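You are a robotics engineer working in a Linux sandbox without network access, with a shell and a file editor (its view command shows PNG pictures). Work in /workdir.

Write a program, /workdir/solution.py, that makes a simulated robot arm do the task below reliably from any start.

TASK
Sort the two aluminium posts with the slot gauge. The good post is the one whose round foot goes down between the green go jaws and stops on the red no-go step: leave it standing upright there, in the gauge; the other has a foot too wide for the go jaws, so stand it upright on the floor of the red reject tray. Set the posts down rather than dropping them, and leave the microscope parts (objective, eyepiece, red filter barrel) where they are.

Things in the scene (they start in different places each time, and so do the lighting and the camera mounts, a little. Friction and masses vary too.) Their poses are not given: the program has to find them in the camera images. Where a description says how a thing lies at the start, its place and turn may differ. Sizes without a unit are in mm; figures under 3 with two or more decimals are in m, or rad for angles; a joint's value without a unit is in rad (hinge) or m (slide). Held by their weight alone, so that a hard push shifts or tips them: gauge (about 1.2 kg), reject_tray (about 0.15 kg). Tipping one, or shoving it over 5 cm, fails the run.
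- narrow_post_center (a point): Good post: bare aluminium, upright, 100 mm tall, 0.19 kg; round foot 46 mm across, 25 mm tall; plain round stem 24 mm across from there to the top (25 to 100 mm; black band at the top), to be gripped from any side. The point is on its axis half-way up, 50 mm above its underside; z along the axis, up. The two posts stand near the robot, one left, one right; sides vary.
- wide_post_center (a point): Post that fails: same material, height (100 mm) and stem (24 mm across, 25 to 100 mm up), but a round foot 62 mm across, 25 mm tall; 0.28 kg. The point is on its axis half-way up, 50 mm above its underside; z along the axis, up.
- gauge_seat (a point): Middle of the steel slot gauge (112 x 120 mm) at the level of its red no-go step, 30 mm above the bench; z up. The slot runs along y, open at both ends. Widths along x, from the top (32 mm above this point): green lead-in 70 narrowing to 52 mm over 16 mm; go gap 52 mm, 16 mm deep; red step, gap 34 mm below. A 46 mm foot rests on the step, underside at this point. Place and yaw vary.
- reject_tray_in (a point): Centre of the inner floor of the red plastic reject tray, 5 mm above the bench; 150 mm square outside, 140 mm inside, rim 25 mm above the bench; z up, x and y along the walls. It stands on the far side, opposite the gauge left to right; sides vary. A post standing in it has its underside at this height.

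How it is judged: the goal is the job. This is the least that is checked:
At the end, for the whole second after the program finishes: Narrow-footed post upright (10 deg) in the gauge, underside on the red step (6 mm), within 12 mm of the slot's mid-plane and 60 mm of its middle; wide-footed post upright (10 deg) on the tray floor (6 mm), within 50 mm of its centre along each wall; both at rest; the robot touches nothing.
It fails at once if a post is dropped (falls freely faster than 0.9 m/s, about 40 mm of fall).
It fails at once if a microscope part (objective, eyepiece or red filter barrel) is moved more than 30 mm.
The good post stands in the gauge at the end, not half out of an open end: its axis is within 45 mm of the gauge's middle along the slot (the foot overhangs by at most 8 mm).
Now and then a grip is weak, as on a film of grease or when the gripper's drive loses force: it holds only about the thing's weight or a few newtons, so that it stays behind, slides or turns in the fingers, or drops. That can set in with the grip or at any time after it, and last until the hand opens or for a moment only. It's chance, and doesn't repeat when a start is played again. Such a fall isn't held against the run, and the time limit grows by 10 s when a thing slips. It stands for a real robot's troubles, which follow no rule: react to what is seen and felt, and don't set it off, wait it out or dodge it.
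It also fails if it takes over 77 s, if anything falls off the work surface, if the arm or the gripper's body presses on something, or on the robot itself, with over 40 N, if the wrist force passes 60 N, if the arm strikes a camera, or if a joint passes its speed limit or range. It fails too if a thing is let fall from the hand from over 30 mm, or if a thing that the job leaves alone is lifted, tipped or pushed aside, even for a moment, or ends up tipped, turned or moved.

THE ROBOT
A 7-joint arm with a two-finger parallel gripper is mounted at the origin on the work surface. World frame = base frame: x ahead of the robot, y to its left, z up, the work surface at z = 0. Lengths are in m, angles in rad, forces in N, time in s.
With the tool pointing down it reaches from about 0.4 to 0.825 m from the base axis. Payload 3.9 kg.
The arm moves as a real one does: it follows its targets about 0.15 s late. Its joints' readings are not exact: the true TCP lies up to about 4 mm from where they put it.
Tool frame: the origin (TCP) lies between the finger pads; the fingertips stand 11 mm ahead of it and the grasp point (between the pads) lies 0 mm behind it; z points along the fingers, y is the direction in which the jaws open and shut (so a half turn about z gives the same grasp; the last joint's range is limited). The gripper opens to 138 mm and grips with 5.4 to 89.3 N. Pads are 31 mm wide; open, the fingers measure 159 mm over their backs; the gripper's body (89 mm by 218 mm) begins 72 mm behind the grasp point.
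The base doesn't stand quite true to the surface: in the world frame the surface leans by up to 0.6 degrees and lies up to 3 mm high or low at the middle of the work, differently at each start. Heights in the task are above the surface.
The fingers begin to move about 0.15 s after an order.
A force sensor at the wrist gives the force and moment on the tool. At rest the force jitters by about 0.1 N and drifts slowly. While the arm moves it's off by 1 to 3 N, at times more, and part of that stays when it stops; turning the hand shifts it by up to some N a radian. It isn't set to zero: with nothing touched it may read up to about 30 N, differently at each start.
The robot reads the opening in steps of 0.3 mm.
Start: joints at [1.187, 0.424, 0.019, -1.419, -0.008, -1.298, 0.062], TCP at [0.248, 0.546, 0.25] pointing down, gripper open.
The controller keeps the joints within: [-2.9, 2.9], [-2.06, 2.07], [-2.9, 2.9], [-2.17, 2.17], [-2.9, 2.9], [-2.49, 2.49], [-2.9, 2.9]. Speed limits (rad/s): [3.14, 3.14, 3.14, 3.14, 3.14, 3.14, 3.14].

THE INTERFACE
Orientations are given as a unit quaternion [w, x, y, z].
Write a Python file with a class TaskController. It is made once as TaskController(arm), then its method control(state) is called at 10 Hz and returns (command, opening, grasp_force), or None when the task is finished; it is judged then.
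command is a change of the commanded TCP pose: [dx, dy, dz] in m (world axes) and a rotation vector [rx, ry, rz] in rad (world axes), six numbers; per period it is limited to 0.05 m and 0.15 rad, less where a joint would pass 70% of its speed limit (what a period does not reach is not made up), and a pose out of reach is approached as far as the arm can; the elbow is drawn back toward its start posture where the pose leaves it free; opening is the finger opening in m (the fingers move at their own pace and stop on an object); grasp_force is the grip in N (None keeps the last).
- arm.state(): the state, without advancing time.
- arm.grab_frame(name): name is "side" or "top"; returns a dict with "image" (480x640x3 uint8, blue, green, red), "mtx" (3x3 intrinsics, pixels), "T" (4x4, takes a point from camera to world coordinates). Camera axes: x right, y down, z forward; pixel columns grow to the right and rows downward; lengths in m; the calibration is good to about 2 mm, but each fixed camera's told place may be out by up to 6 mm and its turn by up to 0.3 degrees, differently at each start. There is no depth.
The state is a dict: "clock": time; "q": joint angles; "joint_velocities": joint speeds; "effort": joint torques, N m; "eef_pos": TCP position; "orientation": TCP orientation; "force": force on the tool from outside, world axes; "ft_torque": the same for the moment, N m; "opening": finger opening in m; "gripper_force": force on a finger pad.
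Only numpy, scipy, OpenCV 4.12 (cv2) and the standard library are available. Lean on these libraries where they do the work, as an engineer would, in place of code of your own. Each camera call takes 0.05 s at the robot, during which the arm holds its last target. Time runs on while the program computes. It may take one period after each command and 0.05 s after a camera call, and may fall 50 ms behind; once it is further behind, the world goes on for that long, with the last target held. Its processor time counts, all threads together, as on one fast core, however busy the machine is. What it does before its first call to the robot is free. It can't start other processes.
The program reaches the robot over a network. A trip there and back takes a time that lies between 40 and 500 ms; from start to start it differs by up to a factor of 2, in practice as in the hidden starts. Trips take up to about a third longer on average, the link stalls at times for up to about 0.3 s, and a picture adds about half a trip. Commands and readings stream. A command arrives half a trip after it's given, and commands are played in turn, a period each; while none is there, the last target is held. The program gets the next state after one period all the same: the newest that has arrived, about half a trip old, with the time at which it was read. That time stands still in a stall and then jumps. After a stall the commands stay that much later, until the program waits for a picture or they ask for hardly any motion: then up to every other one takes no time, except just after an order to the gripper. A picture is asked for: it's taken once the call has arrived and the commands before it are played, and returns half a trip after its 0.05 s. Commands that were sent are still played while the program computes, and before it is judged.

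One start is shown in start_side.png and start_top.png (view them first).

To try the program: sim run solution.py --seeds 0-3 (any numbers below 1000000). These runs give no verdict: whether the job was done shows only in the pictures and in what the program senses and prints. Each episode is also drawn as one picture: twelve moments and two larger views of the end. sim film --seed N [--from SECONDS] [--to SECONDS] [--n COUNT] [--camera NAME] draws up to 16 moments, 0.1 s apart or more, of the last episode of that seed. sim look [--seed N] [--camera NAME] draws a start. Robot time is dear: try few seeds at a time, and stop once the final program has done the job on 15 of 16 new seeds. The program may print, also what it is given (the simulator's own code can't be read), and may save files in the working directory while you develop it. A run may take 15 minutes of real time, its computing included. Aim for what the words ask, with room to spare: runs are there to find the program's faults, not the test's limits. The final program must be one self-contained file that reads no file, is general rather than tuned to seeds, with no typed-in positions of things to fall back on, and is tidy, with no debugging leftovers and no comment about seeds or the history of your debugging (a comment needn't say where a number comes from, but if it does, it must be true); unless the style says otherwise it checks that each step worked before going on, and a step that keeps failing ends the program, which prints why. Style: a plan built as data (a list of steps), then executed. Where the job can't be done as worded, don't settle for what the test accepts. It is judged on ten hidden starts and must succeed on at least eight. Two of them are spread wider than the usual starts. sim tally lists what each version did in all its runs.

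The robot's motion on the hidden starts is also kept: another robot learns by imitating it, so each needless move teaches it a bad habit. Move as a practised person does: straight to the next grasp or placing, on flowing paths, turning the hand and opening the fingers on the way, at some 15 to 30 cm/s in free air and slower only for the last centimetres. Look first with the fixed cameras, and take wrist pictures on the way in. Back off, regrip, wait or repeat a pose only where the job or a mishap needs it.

View /workdir/start_side.png

View /workdir/start_top.png

```bash
cd /workdir; ls -la; sim --help; sim run --help; sim look --help; nproc; python3 -V
```

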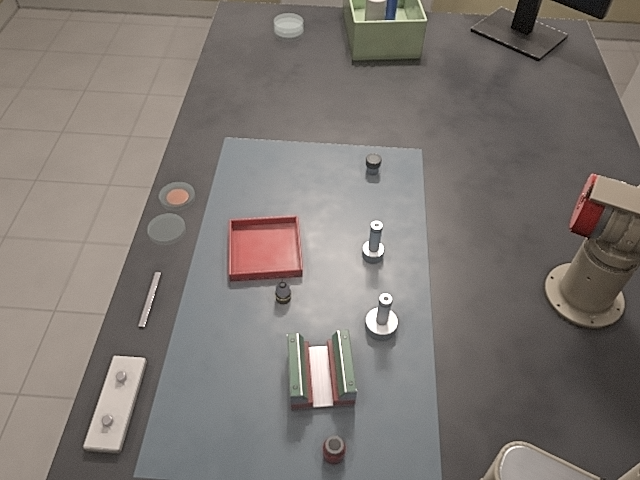

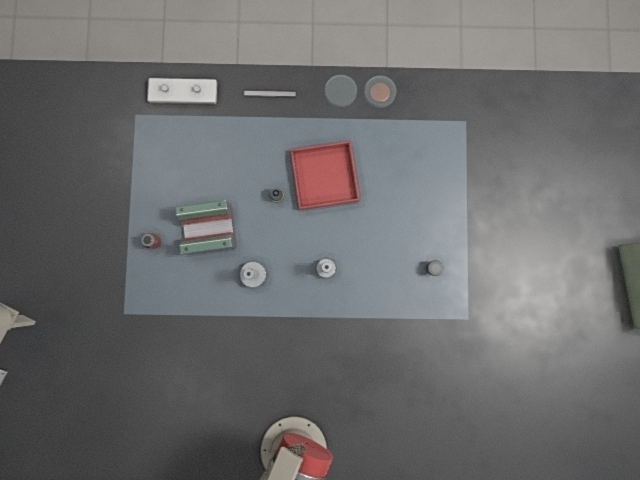

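```text
total 760
drwxr-xr-x  3 agent agent   4096 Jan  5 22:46 .
drwxr-xr-x 23 root  root    4096 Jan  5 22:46 ..
drwxr-xr-x  2 agent agent   4096 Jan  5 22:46 pics
-rw-r--r--  1 agent agent 405230 Jan  1  1970 start_side.png
-rw-r--r--  1 agent agent 359698 Jan  1  1970 start_top.png
usage: sim [-h] {run,look,film,tally} ...

positional arguments:
  {run,look,film,tally}

options:
  -h, --help            show this help message and exit
usage: sim run [-h] [--seeds SEEDS] [--film] program

positional arguments:
  program

options:
  -h, --help     show this help message and exit
  --seeds SEEDS
  --film
usage: sim look [-h] [--seed SEED] [--camera CAMERA]

options:
  -h, --help       show this help message and exit
  --seed SEED
  --camera CAMERA
4
Python 3.13.15
```

```bash
cd /workdir; ls pics; mkdir -p data; cat > grab.py <<'E'
import numpy as np, pickle, time, os
class TaskController:
    def __init__(s, arm):
        s.arm=arm
    def control(s, st):
        d={'st':st}
        for n in ('top','side'):
            d[n]=s.arm.grab_frame(n)
            print(n, s.arm.state()['clock'])
        import hashlib
        h=hashlib.md5(d['top']['T'].tobytes()).hexdigest()[:6]
        pickle.dump(d,open(f'/workdir/data/{h}.pkl','wb'))
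        print('ID',h, st)
        for n in ('top','side'): print(d[n]['mtx'],d[n]['T'])
        return None
E
time sim run grab.py --seeds 0-1; ls data pics; sim tally
```

```text
seed 0: ran (1.72 s)
  peaks (forces smoothed over 0.04 s; joint_speed as a share of its limit): {'wrist_N': 0.03, 'joint_speed': 0.0}
  printed:
    top 0.15
    side 0.3833
    ID 7b4669 {'clock': 0.0, 'q': array([ 1.19061198,  0.42433798,  0.02617293, -1.4197673 , -0.00309499,
           -1.29468243,  0.05882323]), 'joint_velocities': array([-0.00076566, -0.00111887, -0.00027514,  0.00098617,  0.00064683,
            0.0014788 ,  0.00013871]), 'effort': array([ -0.80965483, -42.58703644,  -1.01776867,  19.37324141,
            -1.00427778,  -0.16675649,   0.05601882]), 'eef_pos': array([0.24122819, 0.55065635, 0.2489588 ]), 'orientation': array([-0.00400759,  0.83742272,  0.54653987, -0.00113612]), 'force': array([  4.55978866,   8.54190599, -14.29353   ]), 'ft_torque': array([ 0.1973398 , -0.26661313, -0.09899232]), 'gripper_force': 0.0, 'opening': 0.137529}
    [[494.98132469   0.         318.32955064]
     [  0.         494.98132469 232.52877074]
     [  0.           0.           1.        ]] [[-0.00734005 -0.99403836  0.10878355  0.40194419]
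     [-0.99996675  0.00768283  0.00273222 -0.0641713 ]
     [-0.0035517  -0.10875988 -0.99406171  1.20012863]
     [ 0.          0.          0.          1.        ]]
    [[575.55754505   0.         322.14984797]
     [  0.         575.55754505 243.8636953 ]
     [  0.           0.           1.        ]] [[-0.99829749 -0.05267236  0.02505482  0.49783712]
     [-0.05655315  0.76892669 -0.63683082  0.66691828]
     [ 0.01427807 -0.63716353 -0.77059637  0.9428527 ]
     [ 0.          0.          0.          1.        ]]
seed 1: ran (1.74 s)
  peaks (forces smoothed over 0.04 s; joint_speed as a share of its limit): {'wrist_N': 0.9, 'joint_speed': 0.01}
  printed:
    top 0.1583
    side 0.3667
    ID c7e335 {'clock': 0.0, 'q': array([ 1.1905438 ,  0.43376683,  0.02627242, -1.42050576, -0.00543061,
           -1.29452148,  0.06504368]), 'joint_velocities': array([-0.00097837, -0.01134337,  0.00159317,  0.00729642,  0.00847336,
            0.01397222,  0.0005778 ]), 'effort': array([-1.05442213e+00, -2.81255934e+01, -1.27363966e+00,  2.04597255e+01,
           -9.00118627e-01, -4.44297399e-05,  5.50279644e-02]), 'eef_pos': array([0.2418714 , 0.55028299, 0.24309019]), 'orientation': array([-2.27520983e-04,  8.38944368e-01,  5.44197950e-01, -4.57018582e-03]), 'force': array([ 1.21069604, -8.30153678, -3.69005079]), 'ft_torque': array([-0.08549127,  0.02266258, -0.10236562]), 'gripper_force': 0.0, 'opening': 0.137529}
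    [[494.98132469   0.         318.32955064]
     [  0.         494.98132469 232.52877074]
     [  0.           0.           1.        ]] [[-2.00835856e-02 -9.93723615e-01  1.10045567e-01  3.94329069e-01]
     [-9.99795460e-01  2.02240560e-02  1.60337314e-04 -4.62503667e-02]
     [-2.38489868e-03 -1.10019838e-01 -9.93926530e-01  1.21949686e+00]
     [ 0.00000000e+00  0.00000000e+00  0.00000000e+00  1.00000000e+00]]
    [[575.55754505   0.         322.14984797]
     [  0.         575.55754505 243.8636953 ]
     [  0.           0.           1.        ]] [[-0.99980933 -0.01128759  0.01593432  0.50511317]
     [-0.01885297  0.77055471 -0.63709497  0.68700497]
     [-0.00508699 -0.63727391 -0.77062059  0.95019915]
     [ 0.          0.          0.          1.        ]]
2 run
data:
7b4669.pkl
c7e335.pkl

pics:
version 1, grab.py: 2 runs, on seeds 0-1; peak wrist force 1 N, highest fall 0 mm, largest shift of a thing to be left alone 0 mm
The program as it stands hasn't run.

real	0m2.974s
user	0m0.022s
sys	0m0.022s
```

```bash
cd /workdir; mv data/7b4669.pkl data/s0.pkl; mv data/c7e335.pkl data/s1.pkl
sim run grab.py --seeds 2-15 > g.log; grep -E '^seed|ID|top |side ' g.log | cut -c1-22 | paste - - - - | tee ids; awk '{gsub(":","",$2); print "mv data/"$11".pkl data/s"$2".pkl"}' ids | sh; ls data
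cat > mont.py <<'E'
import pickle,cv2,numpy as np
D=[pickle.load(open(f'data/s{i}.pkl','rb')) for i in range(16)]
for n,sl in (('top',np.s_[80:350,80:540]),('side',np.s_[110:480,110:490])):
    cv2.imwrite(f'm_{n}.png',np.vstack([np.hstack([D[r*4+c][n]['image'][sl] for c in range(4)]) for r in range(4)]))
cv2.imwrite('z_top.png',cv2.resize(D[0]['top']['image'][120:320,120:460],None,fx=4.5,fy=4.5,interpolation=cv2.INTER_CUBIC))
cv2.imwrite('z_side.png',cv2.resize(D[0]['side']['image'][170:440,200:440],None,fx=5,fy=5,interpolation=cv2.INTER_CUBIC))
E
python3 mont.py
```

View /workdir/m_top.png

View /workdir/m_side.png

View /workdir/z_top.png

View /workdir/z_side.png

```text
seed 2: ran (1.86 s)	    top 0.2583	    side 0.475	    ID e1a153 {'clock'
seed 3: ran (1.7 s)	    top 0.15	    side 0.35	    ID 94492e {'clock'
seed 4: ran (1.7 s)	    top 0.15	    side 0.3583	    ID bfba1c {'clock'
seed 5: ran (1.84 s)	    top 0.1167	    side 0.5	    ID 597770 {'clock'
seed 6: ran (1.72 s)	    top 0.1417	    side 0.3833	    ID 452aae {'clock'
seed 7: ran (1.72 s)	    top 0.15	    side 0.3667	    ID 41a3de {'clock'
seed 8: ran (1.7 s)	    top 0.15	    side 0.3583	    ID 6cfa31 {'clock'
seed 9: ran (1.65 s)	    top 0.1417	    side 0.3083	    ID db976b {'clock'
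seed 10: ran (1.76 s)	    top 0.1833	    side 0.3917	    ID 130026 {'clock'
seed 11: ran (1.62 s)	    top 0.1333	    side 0.2917	    ID bd8d38 {'clock'
seed 12: ran (1.66 s)	    top 0.1333	    side 0.3083	    ID 240b4b {'clock'
seed 13: ran (1.7 s)	    top 0.1583	    side 0.35	    ID 1912c7 {'clock'
seed 14: ran (1.67 s)	    top 0.1417	    side 0.325	    ID 8fd835 {'clock'
seed 15: ran (1.72 s)	    top 0.1583	    side 0.3667	    ID 6b42e2 {'clock'
s0.pkl
s1.pkl
s10.pkl
s11.pkl
s12.pkl
s13.pkl
s14.pkl
s15.pkl
s2.pkl
s3.pkl
s4.pkl
s5.pkl
s6.pkl
s7.pkl
s8.pkl
s9.pkl
```

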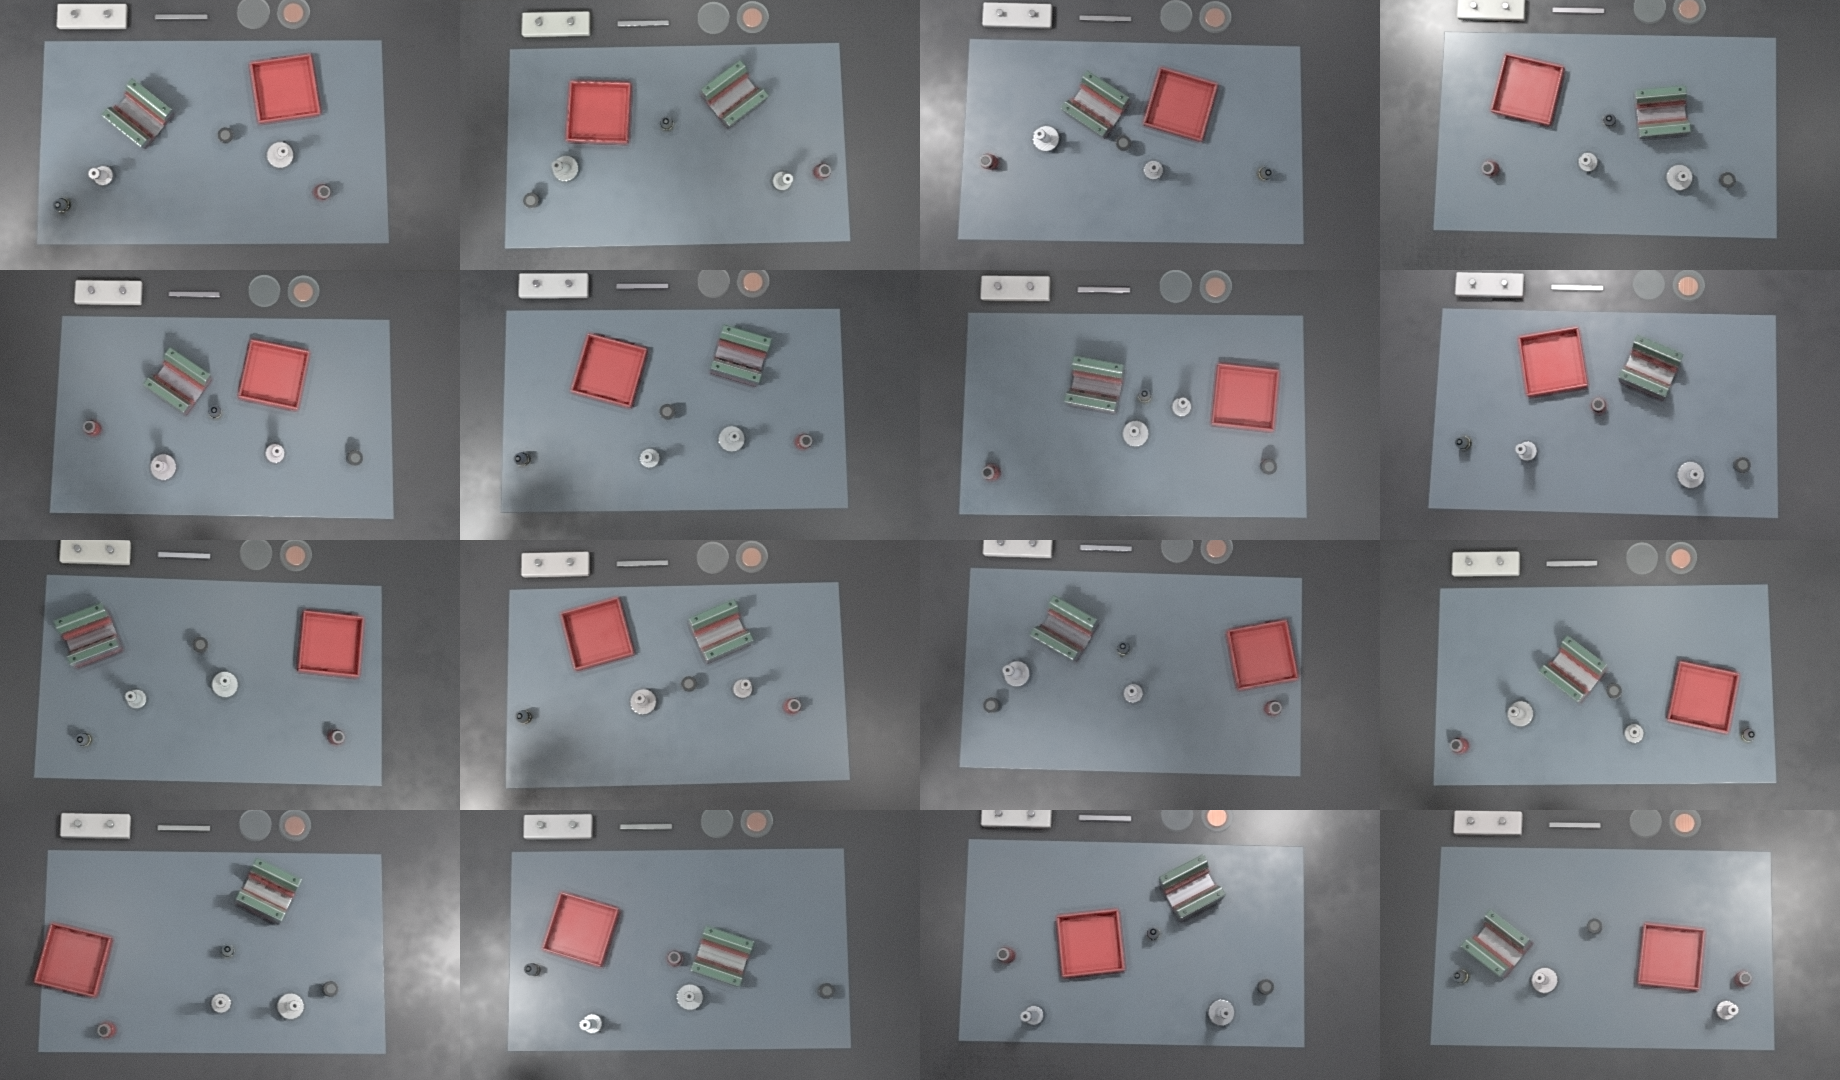

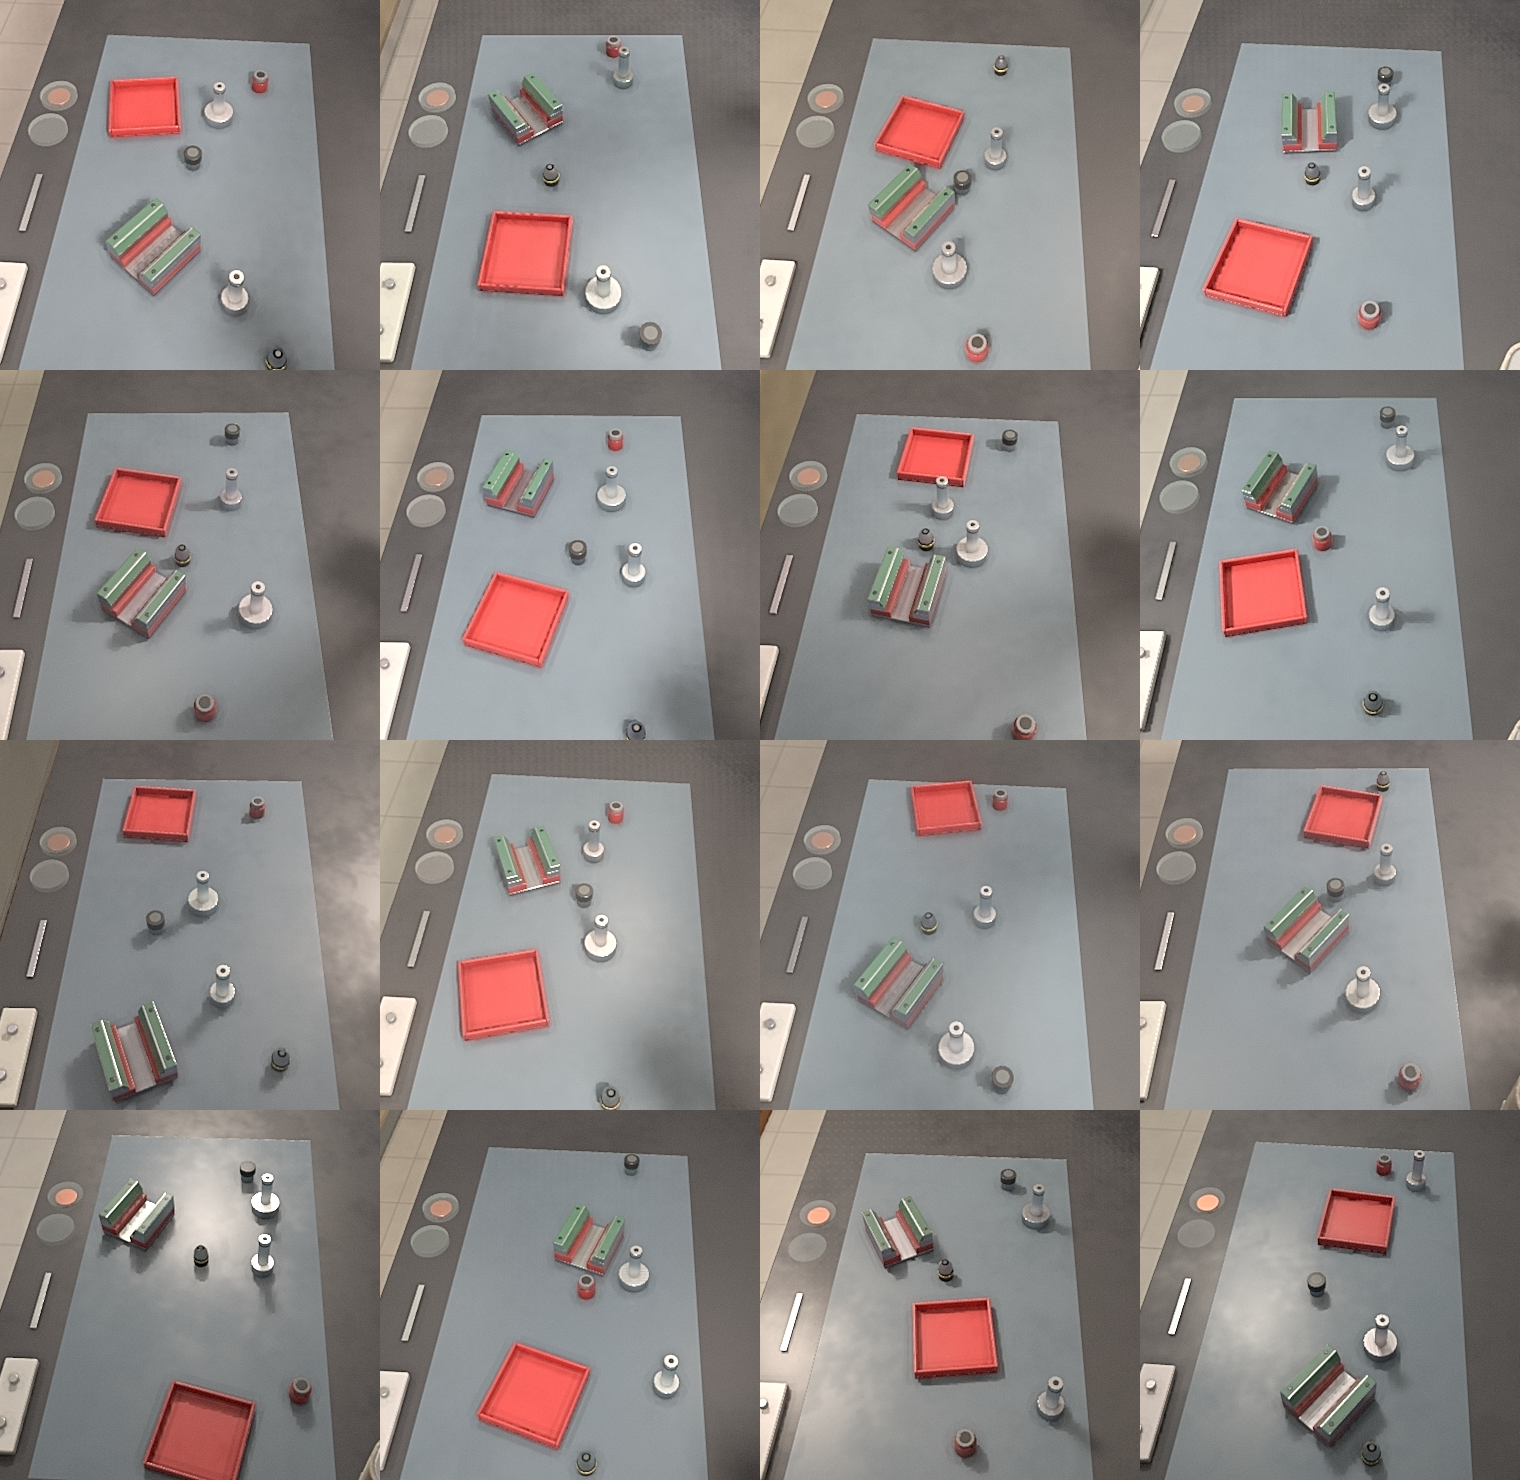

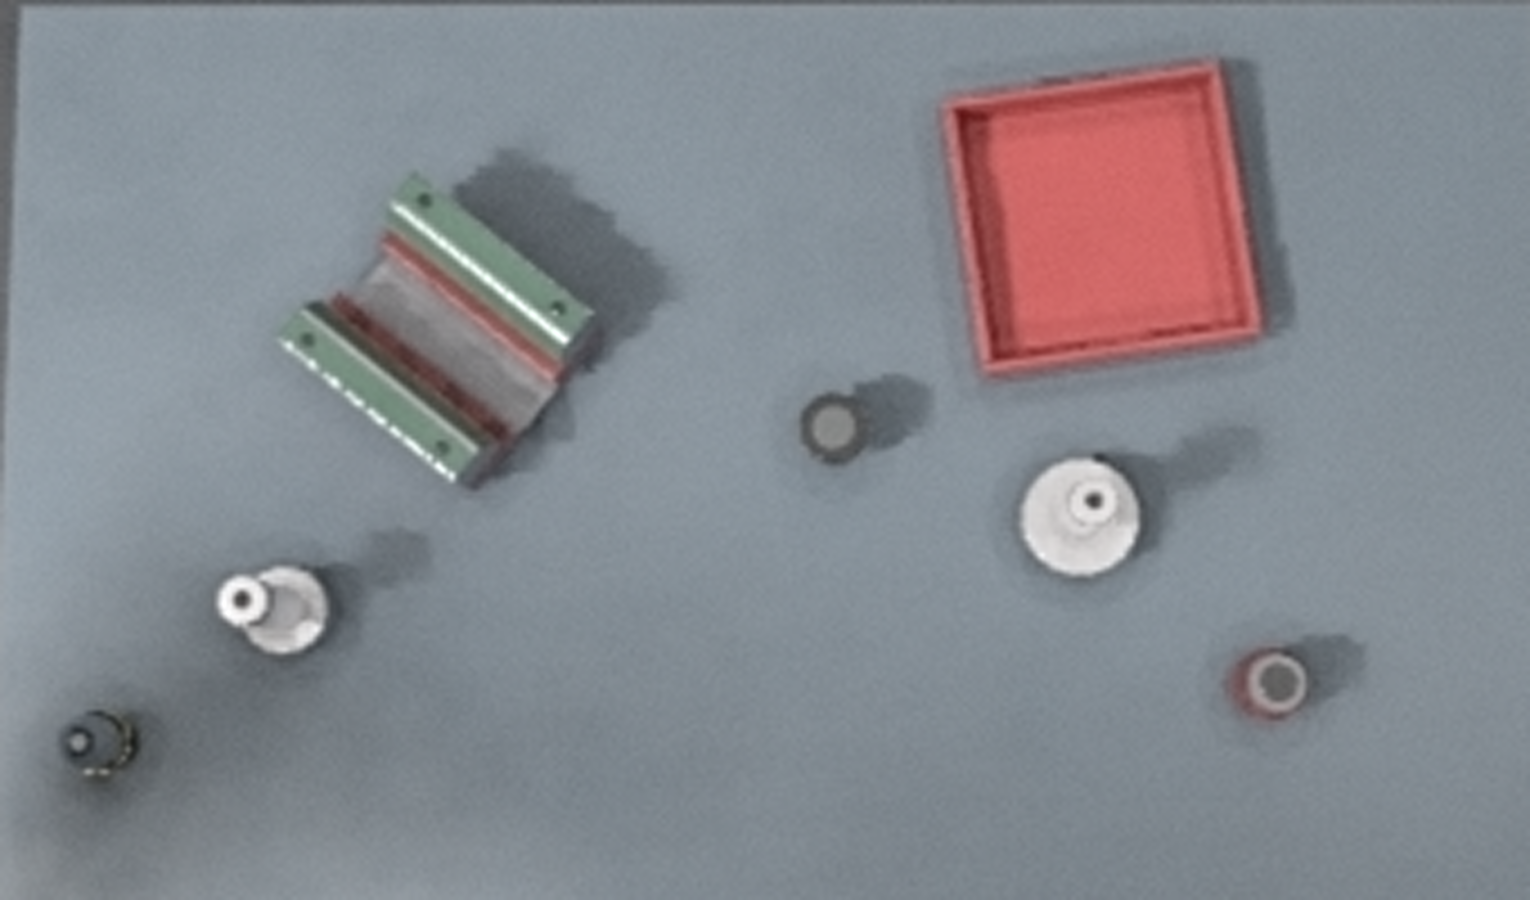

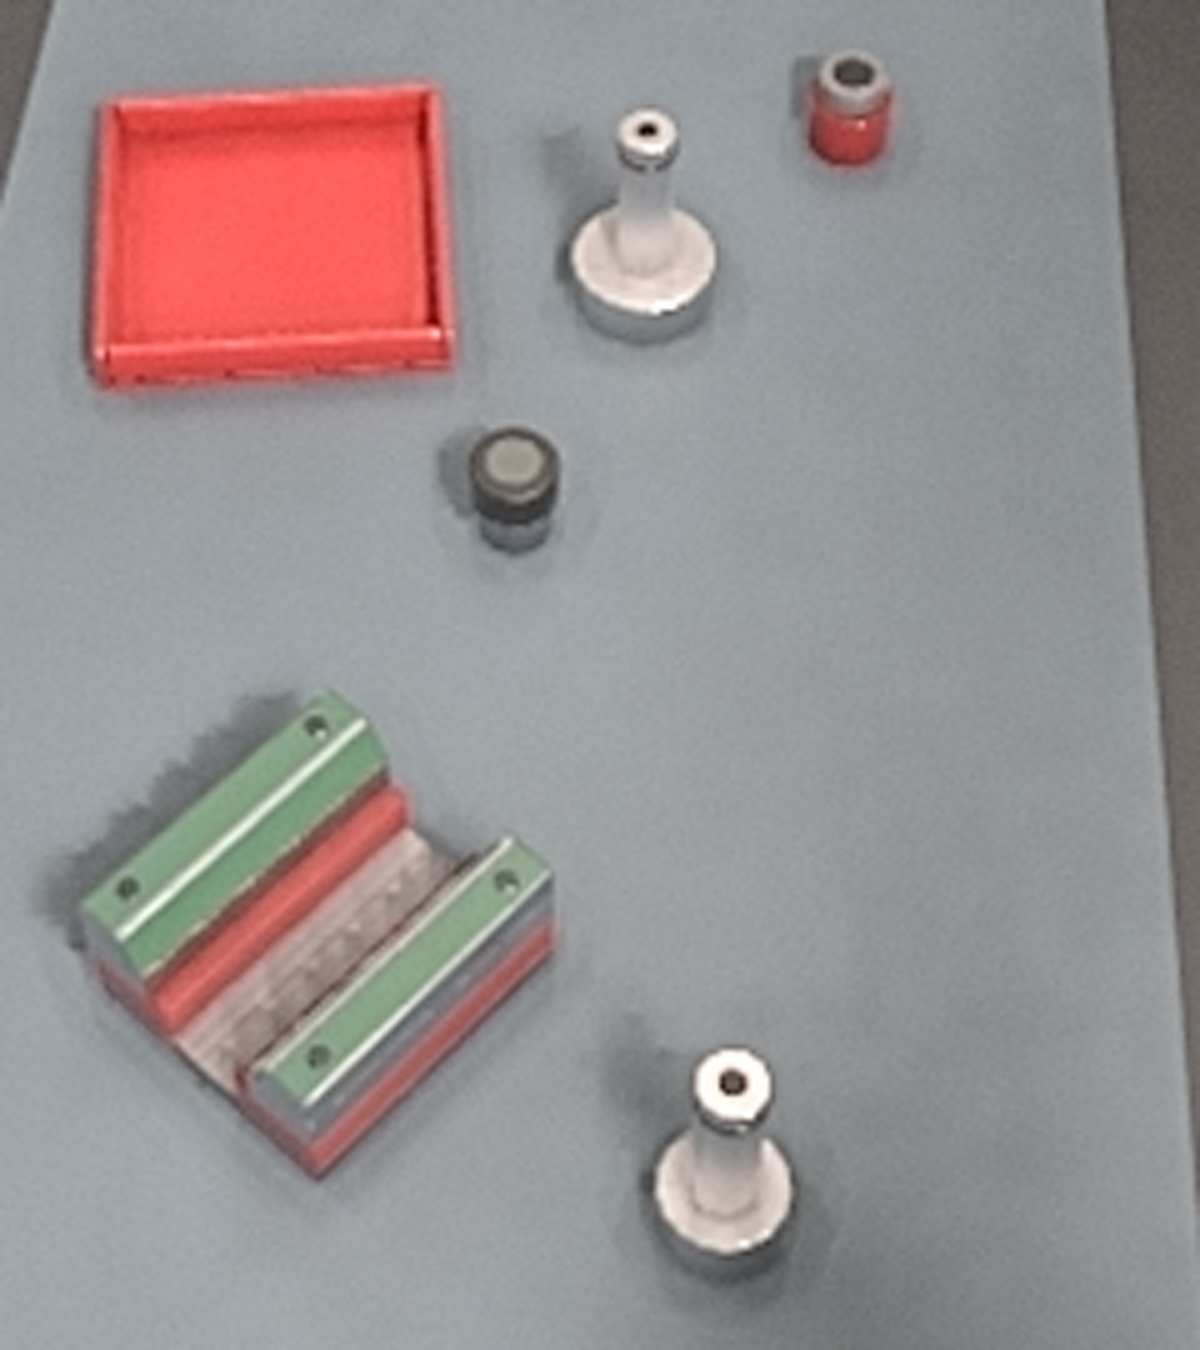

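```bash
cd /workdir; cat > r.py <<'E'
import pickle,cv2,numpy as np
D=[pickle.load(open(f'data/s{i}.pkl','rb')) for i in range(16)]
def rect(f,z,c,yaw,half,res):
    P=f['mtx']@np.linalg.inv(f['T'])[:3]
    u=np.array([np.cos(yaw),np.sin(yaw)]);v=np.array([-u[1],u[0]]);o=np.array(c)-half*(u+v)
    A=np.array([[u[0]*res,v[0]*res,o[0]],[u[1]*res,v[1]*res,o[1]],[0,0,z],[0,0,1]])
    n=int(round(2*half/res))+1
    return cv2.warpPerspective(f['image'],P@A,(n,n),flags=cv2.INTER_CUBIC|cv2.WARP_INVERSE_MAP)
out=[];acc=[]
for d in D:
    im=rect(d['top'],.062,(.6,0),0,.5,.002).astype(int)
    g=(im[...,1]-np.maximum(im[...,0],im[...,2])>10).astype(np.uint8)
    n,l,s,c=cv2.connectedComponentsWithStats(g); k=np.argsort(-s[1:,4])[:3]+1
    print(s[k,4], np.linalg.norm(c[k[0]]-c[k[1]])*2)
    cc=(c[k[0]]+c[k[1]])/2*.002+(.1,-.5); dd=c[k[0]]-c[k[1]]; yaw=np.arctan(dd[1]/dd[0])
    a=[rect(d[n],.062,cc,yaw,.075,.0007) for n in('top','side')]
    acc.append(rect(d['top'],.062,cc,yaw,.075,.00025))
    out.append(np.hstack(a))
cv2.imwrite('a.png',np.vstack([np.hstack(out[i*4:i*4+4]) for i in range(4)]))
m=np.mean(acc,0)[...,1]
for sx in(-1,1):
  for sy in(-1,1):
    x0,y0=300+sx*182,300+sy*180; w=cv2.GaussianBlur(m,(0,0),5)[y0-30:y0+30,x0-24:x0+24]; j,i=np.unravel_index(w.argmin(),w.shape); print((x0-24+i-300)/4,(y0-30+j-300)/4)
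E
python3 r.py
cat > mv.py <<'E'
import numpy as np, pickle
class TaskController:
    def __init__(s, arm):
        s.arm=arm; s.g=s.run()
    def control(s, st):
        s.st=st
        return next(s.g,None)
    def run(s):
        c=s.st['eef_pos'].copy()
        def log(): print('%.2f'%s.st['clock'],np.round(c*1e3,1),np.round((s.st['eef_pos']-c)*1e3,1),np.round(s.st['force'],1),np.round(s.st['opening']*1e3,1),round(s.st['gripper_force'],1),np.round(s.st['orientation'],3))
        for i in range(4):
            log(); yield np.zeros(6),.138,20
        a=c.copy(); b=np.array([.5,.0,.22])
        for i in range(1,39):
            t=min(i/30,1); p=a+(b-a)*(3*t*t-2*t**3); d=p-c; c=p
            log(); yield np.r_[d,0,0,.4/30*(i<=30)],.06,20
        pickle.dump({n:s.arm.grab_frame(n) for n in('top','side')},open('data/hand.pkl','wb'))
        a=c.copy(); b=np.array([.5,.0,.022])
        for i in range(1,19):
            t=min(i/14,1); p=a+(b-a)*(3*t*t-2*t**3); d=p-c; c=p
            log(); yield np.r_[d,0,0,0],.0,20
        f0=s.st['force'][2]
        while s.st['force'][2]-f0<3 and c[2]>-.005:
            c[2]-=.001; log(); yield np.r_[0,0,-.001,0,0,0],0,20
        for i in range(6):
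            log(); yield np.zeros(6),0,20
E
sim run mv.py --seeds 1; python3 -c "
import pickle,cv2,numpy as np
d=pickle.load(open('data/hand.pkl','rb'));cv2.imwrite('b.png',cv2.resize(np.hstack([d[n]['image'] for n in d]),None,fx=1.5,fy=1.5))"; ls pics
```

View /workdir/a.png

View /workdir/b.png

```text
[360 270  95] 91.41263840155584
[720 406   1] 83.91428259158768
[176 147  46] 92.45267605363983
[336 258  19] 90.4192388802207
[581 295] 86.42195614613347
[629 225  19] 82.28560557631577
[150 114   7] 92.1733074423558
[58 10  7] 35.902969382263265
[246 194 166] 17.686664745063442
[435 246  11] 83.67412171774725
[145  79] 92.35798898527567
[365 237   7] 87.11633701055534
[317 312  50] 89.58141750556369
[550 270  10] 84.70901550240012
[2 1 1] 95.90099061010788
[160 107  44] 92.16841749060994
-45.0 -45.75
-44.75 45.0
49.0 -44.75
48.5 45.25
seed 1: ran (10.35 s)
  peaks (forces smoothed over 0.04 s; joint_speed as a share of its limit): {'wrist_N': 25.21, 'joint_speed': 0.26}
  printed:
    0.00 [241.9 550.3 243.1] [0. 0. 0.] [ 1.2 -8.3 -3.7] 137.5 0.0 [-0.     0.839  0.544 -0.005]
    0.04 [241.9 550.3 243.1] [-0.1  0.3  0.2] [ 0.7 -8.3 -3.5] 137.5 0.0 [-0.     0.839  0.544 -0.004]
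    0.14 [241.9 550.3 243.1] [-0.6  0.7  0.3] [-0.1 -8.  -3.7] 137.5 0.0 [-0.001  0.839  0.545 -0.004]
    0.23 [241.9 550.3 243.1] [-0.3  0.5  0.1] [ 0.8 -8.4 -4.5] 137.5 0.0 [-0.     0.839  0.544 -0.004]
    0.34 [242.7 548.5 243. ] [-1.3  2.4  0.2] [ 0.8 -7.8 -3.9] 137.5 0.0 [-0.001  0.839  0.545 -0.004]
    0.45 [245.2 543.3 242.8] [-3.7  7.7  0.6] [ 0.7 -7.5 -3.7] 137.5 0.0 [-0.001  0.839  0.545 -0.004]
    0.55 [249.1 534.9 242.4] [-7.5 16.   0.9] [ 1.2 -7.7 -3.6] 137.5 0.0 [-0.001  0.839  0.545 -0.004]
    0.64 [254.4 523.5 242. ] [-12.1  27.1   1.3] [ 0.5 -7.5 -4.9] 135.7 0.0 [-0.001  0.837  0.548 -0.004]
    0.74 [261.  509.5 241.4] [-15.   39.3   5.1] [ 1.  -5.6 -4.5] 114.5 0.0 [-0.002  0.834  0.552 -0.002]
    0.84 [268.7 493.1 240.7] [-18.3  47.6   7.5] [ 0.2 -7.5 -3.5] 88.1 0.0 [-0.002  0.831  0.557 -0.   ]
    0.95 [277.5 474.4 239.9] [-20.4  53.7   8.6] [ 0.9 -7.2 -4. ] 64.2 0.0 [-0.001  0.827  0.562  0.   ]
    1.03 [287.1 453.8 239. ] [-24.3  63.3   9.6] [ 0.  -8.9 -2.4] 60.9 0.0 [0.    0.824 0.566 0.001]
    1.15 [297.6 431.4 238.1] [-26.4  69.1  10.2] [-0.9 -8.2 -5.9] 60.1 0.0 [0.001 0.82  0.572 0.002]
    1.25 [308.8 407.6 237.1] [-29.5  75.9  10.7] [ 0.8 -7.3 -3.7] 60.1 0.0 [0.001 0.816 0.578 0.002]
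    1.34 [320.5 382.6 236.1] [-32.8  83.3  11.2] [ 1.8 -7.5 -3. ] 60.1 0.0 [0.001 0.813 0.583 0.002]
    1.44 [332.7 356.6 235. ] [-35.   88.3  11.6] [ 3.8 -6.5 -5.4] 60.1 0.0 [0.001 0.809 0.588 0.002]
    1.54 [345.3 329.8 233.8] [-36.7  92.4  12. ] [ 0.7 -7.3 -3.5] 60.1 0.0 [0.001 0.805 0.593 0.002]
    1.64 [358.  302.6 232.7] [-38.   95.5  12.2] [-0.8 -4.9 -5. ] 60.1 0.0 [0.001 0.801 0.599 0.002]
    1.75 [370.9 275.1 231.5] [-38.   95.5  12.4] [ 0.2 -6.9 -5.1] 60.1 0.0 [0.001 0.797 0.604 0.002]
    1.84 [383.8 247.7 230.4] [-39.5  98.9  12.6] [ 1.3 -6.7 -0.9] 60.1 0.0 [0.001 0.793 0.609 0.002]
    1.94 [396.6 220.4 229.2] [-39.6  99.2  12.7] [ 3.6 -5.3 -4.9] 60.1 0.0 [0.001 0.789 0.614 0.002]
    2.04 [409.1 193.7 228.1] [-39.3  98.6  12.7] [ 0.  -7.1 -3.5] 60.1 0.0 [0.001 0.785 0.62  0.002]
    2.14 [421.3 167.7 227. ] [-38.6  97.1  12.7] [ 1.4 -4.8 -4.8] 60.1 0.0 [0.002 0.781 0.625 0.002]
    2.24 [433.1 142.7 226. ] [-37.5  94.7  12.6] [ 3.7 -6.  -5.2] 60.1 0.0 [0.002 0.777 0.63  0.002]
    2.34 [444.2 118.9 225. ] [-36.1  91.4  12.5] [ 1.4 -6.2 -3.7] 60.1 0.0 [0.002 0.772 0.635 0.002]
    2.44 [454.7  96.5 224.1] [-34.3  87.   13.7] [ 0.8 -8.6 -3.7] 60.1 0.0 [0.002 0.768 0.64  0.004]
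    2.54 [464.4  75.9 223.2] [-33.8  80.9  13.5] [ 1.1 -6.9 -3.4] 60.1 0.0 [0.002 0.764 0.645 0.003]
    2.65 [473.2  57.2 222.4] [-33.8  71.7  11.2] [ 1.9 -7.4 -3.1] 60.1 0.0 [ 0.     0.759  0.651 -0.001]
    2.73 [480.9  40.8 221.7] [-35.4  70.1  11.1] [  0.2 -10.   -2.4] 60.1 0.0 [-0.001  0.756  0.655 -0.003]
    2.84 [487.5  26.7 221.1] [-29.5  58.9  10.7] [ 2.1 -8.4 -3.8] 60.1 0.0 [-0.001  0.751  0.66  -0.002]
    2.93 [492.8  15.4 220.6] [-25.9  51.6  10.4] [ 0.5 -7.6 -2.6] 60.1 0.0 [-0.     0.747  0.664 -0.002]
    3.04 [496.7   7.  220.3] [-20.3  39.4  10. ] [ 1.1 -8.8 -4.6] 60.1 0.0 [-0.     0.744  0.668 -0.001]
    3.15 [499.2   1.8 220.1] [-15.   25.    9.6] [ 1.9 -8.3 -3.2] 60.1 0.0 [ 0.     0.741  0.671 -0.001]
    3.25 [500.   0. 220.] [-10.1  12.6   9.3] [ 2.1 -6.4 -5.3] 60.1 0.0 [ 0.     0.738  0.675 -0.001]
    3.35 [500.   0. 220.] [-5.5  0.8  8.9] [ 0.1 -9.  -4.6] 60.1 0.0 [ 0.001  0.734  0.679 -0.002]
    3.45 [500.   0. 220.] [-1.8 -6.   8.6] [ 1.  -8.2 -3. ] 60.1 0.0 [ 0.001  0.729  0.684 -0.002]
    3.54 [500.   0. 220.] [ 1.6 -7.3  8. ] [ 0.7 -7.7 -5. ] 60.1 0.0 [ 0.     0.724  0.69  -0.001]
    3.65 [500.   0. 220.] [ 3.8 -6.2  7.2] [ 1.3 -7.7 -4.9] 60.1 0.0 [-0.     0.719  0.695  0.   ]
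    3.74 [500.   0. 220.] [ 4.5 -4.5  6.7] [ 1.8 -7.2 -4.3] 60.1 0.0 [-0.001  0.718  0.696  0.   ]
    3.84 [500.   0. 220.] [ 4.9 -3.5  6.5] [ 1.  -7.  -4.4] 60.1 0.0 [-0.001  0.716  0.698  0.   ]
    3.94 [500.   0. 220.] [ 5.3 -3.2  6.3] [ 1.1 -7.4 -4.3] 60.1 0.0 [-0.001  0.716  0.698 -0.   ]
    4.04 [500.   0. 220.] [ 5.7 -3.3  6.1] [ 0.9 -7.1 -4. ] 60.1 0.0 [-0.001  0.716  0.698 -0.001]
    4.14 [500.    0.  217.1] [ 6.3 -3.4  8.9] [ 1.4 -7.2 -4. ] 60.1 0.0 [-0.001  0.716  0.698 -0.   ]
    4.71 [500.   0. 209.] [ 7.6 -3.7 18. ] [ 1.3 -7.9 -4.2] 60.1 0.0 [0.001 0.716 0.698 0.001]
    4.80 [500.    0.  196.6] [ 7.6 -3.8 30.7] [ 1.5 -7.3 -3.2] 60.1 0.0 [0.001 0.716 0.698 0.001]
    4.89 [500.    0.  180.7] [ 7.  -3.7 45. ] [ 1.4 -7.6 -3.9] 59.1 0.0 [0.001 0.716 0.698 0.001]
    5.01 [500.    0.  162.3] [ 6.6 -3.9 59.3] [ 1.  -7.7 -3.3] 35.0 0.0 [0.002 0.716 0.698 0.002]
    5.12 [500.    0.  142.1] [ 6.4 -3.9 70.3] [ 1.2 -7.7 -3.1] 7.5 0.0 [0.002 0.716 0.698 0.002]
    5.21 [500.   0. 121.] [ 6.3 -4.  78.2] [ 1.6 -7.  -3.9] 1.0 0.0 [0.002 0.716 0.698 0.001]
    5.31 [500.    0.   99.9] [ 6.5 -4.5 82.7] [ 0.6 -7.5 -3.6] 0.5 0.0 [0.002 0.716 0.698 0.001]
    5.40 [500.    0.   79.7] [ 6.6 -4.5 85.6] [ 0.7 -8.4 -4.7] 0.5 0.0 [0.002 0.716 0.698 0.001]
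    5.50 [500.    0.   61.3] [ 6.7 -4.4 83.9] [ 1.1 -8.5 -4. ] 0.5 0.0 [0.002 0.716 0.698 0.   ]
    5.61 [500.    0.   45.4] [ 6.9 -4.4 78.4] [ 1.7 -6.6 -4.3] 0.5 0.0 [0.002 0.716 0.699 0.001]
    5.72 [500.   0.  33.] [ 6.9 -4.3 68.8] [ 0.1 -7.4 -5.7] 0.5 0.0 [0.002 0.715 0.699 0.   ]
    5.79 [500.    0.   24.9] [ 6.9 -4.3 62.2] [ 1.3 -6.8 -4.8] 0.5 0.0 [0.002 0.715 0.699 0.   ]
    5.90 [500.   0.  22.] [ 6.9 -4.2 45.7] [ 0.2 -6.7 -4.6] 0.5 0.0 [0.002 0.715 0.699 0.   ]
    6.00 [500.   0.  22.] [ 6.8 -4.2 30.6] [ 0.2 -8.8 -3.7] 0.5 0.0 [0.002 0.715 0.699 0.   ]
    6.10 [500.   0.  22.] [ 6.7 -4.1 18.9] [ 1.  -7.  -4.5] 0.5 0.0 [0.001 0.715 0.699 0.   ]
    6.22 [500.   0.  22.] [ 6.3 -3.9 10.6] [ 1.1 -6.7 -3.5] 0.5 0.0 [0.001 0.716 0.698 0.   ]
    6.29 [500.   0.  22.] [ 6.3 -3.9  8.3] [ 1.2 -7.4 -4.5] 0.5 0.0 [0.001 0.716 0.698 0.   ]
    6.41 [500.   0.  21.] [ 6.3 -3.9  8.2] [ 1.1 -7.3 -3.7] 0.5 0.0 [0.    0.716 0.698 0.   ]
    6.51 [500.   0.  20.] [ 6.2 -3.8  8.9] [ 1.6 -7.6 -4. ] 0.5 0.0 [0.    0.716 0.698 0.   ]
    6.61 [500.   0.  19.] [ 6.1 -3.6  9.7] [ 1.5 -7.4 -4.1] 0.5 0.0 [-0.     0.716  0.698  0.   ]
    6.71 [500.   0.  18.] [ 6.1 -3.5 10.1] [ 0.8 -7.9 -3.2] 0.5 0.0 [-0.     0.716  0.698  0.001]
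    6.81 [500.   0.  17.] [ 6.  -3.4 10.1] [ 1.5 -7.2 -4.3] 0.5 0.0 [-0.     0.717  0.698  0.001]
    6.91 [500.   0.  16.] [ 5.9 -3.5 10.1] [ 1.1 -7.4 -4.2] 0.5 0.0 [-0.     0.717  0.698  0.   ]
    7.02 [500.   0.  15.] [ 6.  -3.6 10.1] [ 1.7 -7.6 -3.8] 0.5 0.0 [-0.     0.716  0.698  0.   ]
    7.10 [500.   0.  14.] [ 6.  -3.7 10.3] [ 1.2 -7.5 -3.8] 0.5 0.0 [-0.     0.716  0.698  0.   ]
    7.21 [500.   0.  13.] [ 6.  -3.8 10.2] [ 1.  -7.7 -4.1] 0.5 0.0 [-0.     0.716  0.698  0.   ]
    7.31 [500.   0.  12.] [ 6.  -3.8 10.2] [ 0.9 -7.8 -3.6] 0.5 0.0 [-0.     0.716  0.698  0.   ]
    7.41 [500.   0.  11.] [ 6.  -3.8 10.2] [ 1.1 -8.  -3.6] 0.5 0.0 [-0.     0.716  0.698  0.   ]
    7.49 [500.   0.  10.] [ 6.  -3.8 10.4] [ 1.1 -7.5 -3.6] 0.5 0.0 [-0.     0.716  0.698  0.   ]
    7.62 [500.   0.   9.] [ 6.  -3.8 10.2] [ 1.  -7.4 -4.2] 0.5 0.0 [-0.     0.716  0.698  0.   ]
    7.71 [500.   0.   8.] [ 6.  -3.8 10.2] [ 1.6 -7.5 -3.7] 0.5 0.0 [-0.     0.716  0.698  0.   ]
    7.80 [500.   0.   7.] [ 6.  -3.9 10.3] [ 1.2 -7.6 -3.1] 0.5 0.0 [-0.     0.716  0.698  0.   ]
    7.91 [500.   0.   6.] [ 6.  -3.8 10.2] [ 1.3 -7.7 -3.7] 0.5 0.0 [-0.     0.716  0.698  0.   ]
    8.01 [500.   0.   5.] [ 6.  -3.9 10.2] [ 1.4 -7.5 -3.4] 0.5 0.0 [-0.     0.716  0.698  0.   ]
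    8.11 [500.   0.   4.] [ 6.  -3.8 10.3] [ 1.4 -7.4 -3.5] 0.5 0.0 [-0.     0.716  0.698  0.   ]
    8.22 [500.   0.   3.] [ 6.  -3.8 10.2] [ 1.5 -7.  -4.3] 0.5 0.0 [-0.     0.716  0.698  0.   ]
    8.31 [500.   0.   3.] [ 6.1 -3.8  9.5] [ 1.6 -7.2 -0.6] 0.5 1.8 [-0.     0.716  0.698  0.   ]
    8.41 [500.   0.   3.] [ 6.1 -3.8  9.5] [-1.2 -7.4  7.2] 0.5 5.2 [-0.     0.716  0.698 -0.   ]
    8.51 [500.   0.   3.] [ 6.1 -3.8  9.4] [-2.8 -7.4 14.9] 0.5 9.4 [-0.     0.716  0.698 -0.001]
    8.62 [500.   0.   3.] [ 6.1 -3.8  9.4] [-3.7 -7.3 16.9] 0.5 10.3 [-0.     0.716  0.698 -0.001]
    8.72 [500.   0.   3.] [ 6.1 -3.8  9.4] [-3.9 -7.3 17.3] 0.5 10.5 [-0.     0.716  0.698 -0.001]
    8.81 [500.   0.   3.] [ 6.1 -3.8  9.4] [-4.  -7.2 17.7] 0.5 10.7 [-0.     0.716  0.698 -0.001]
seed 1 drawn, picture: /workdir/pics/film_17_1.png
1 run
film_17_1.png
```

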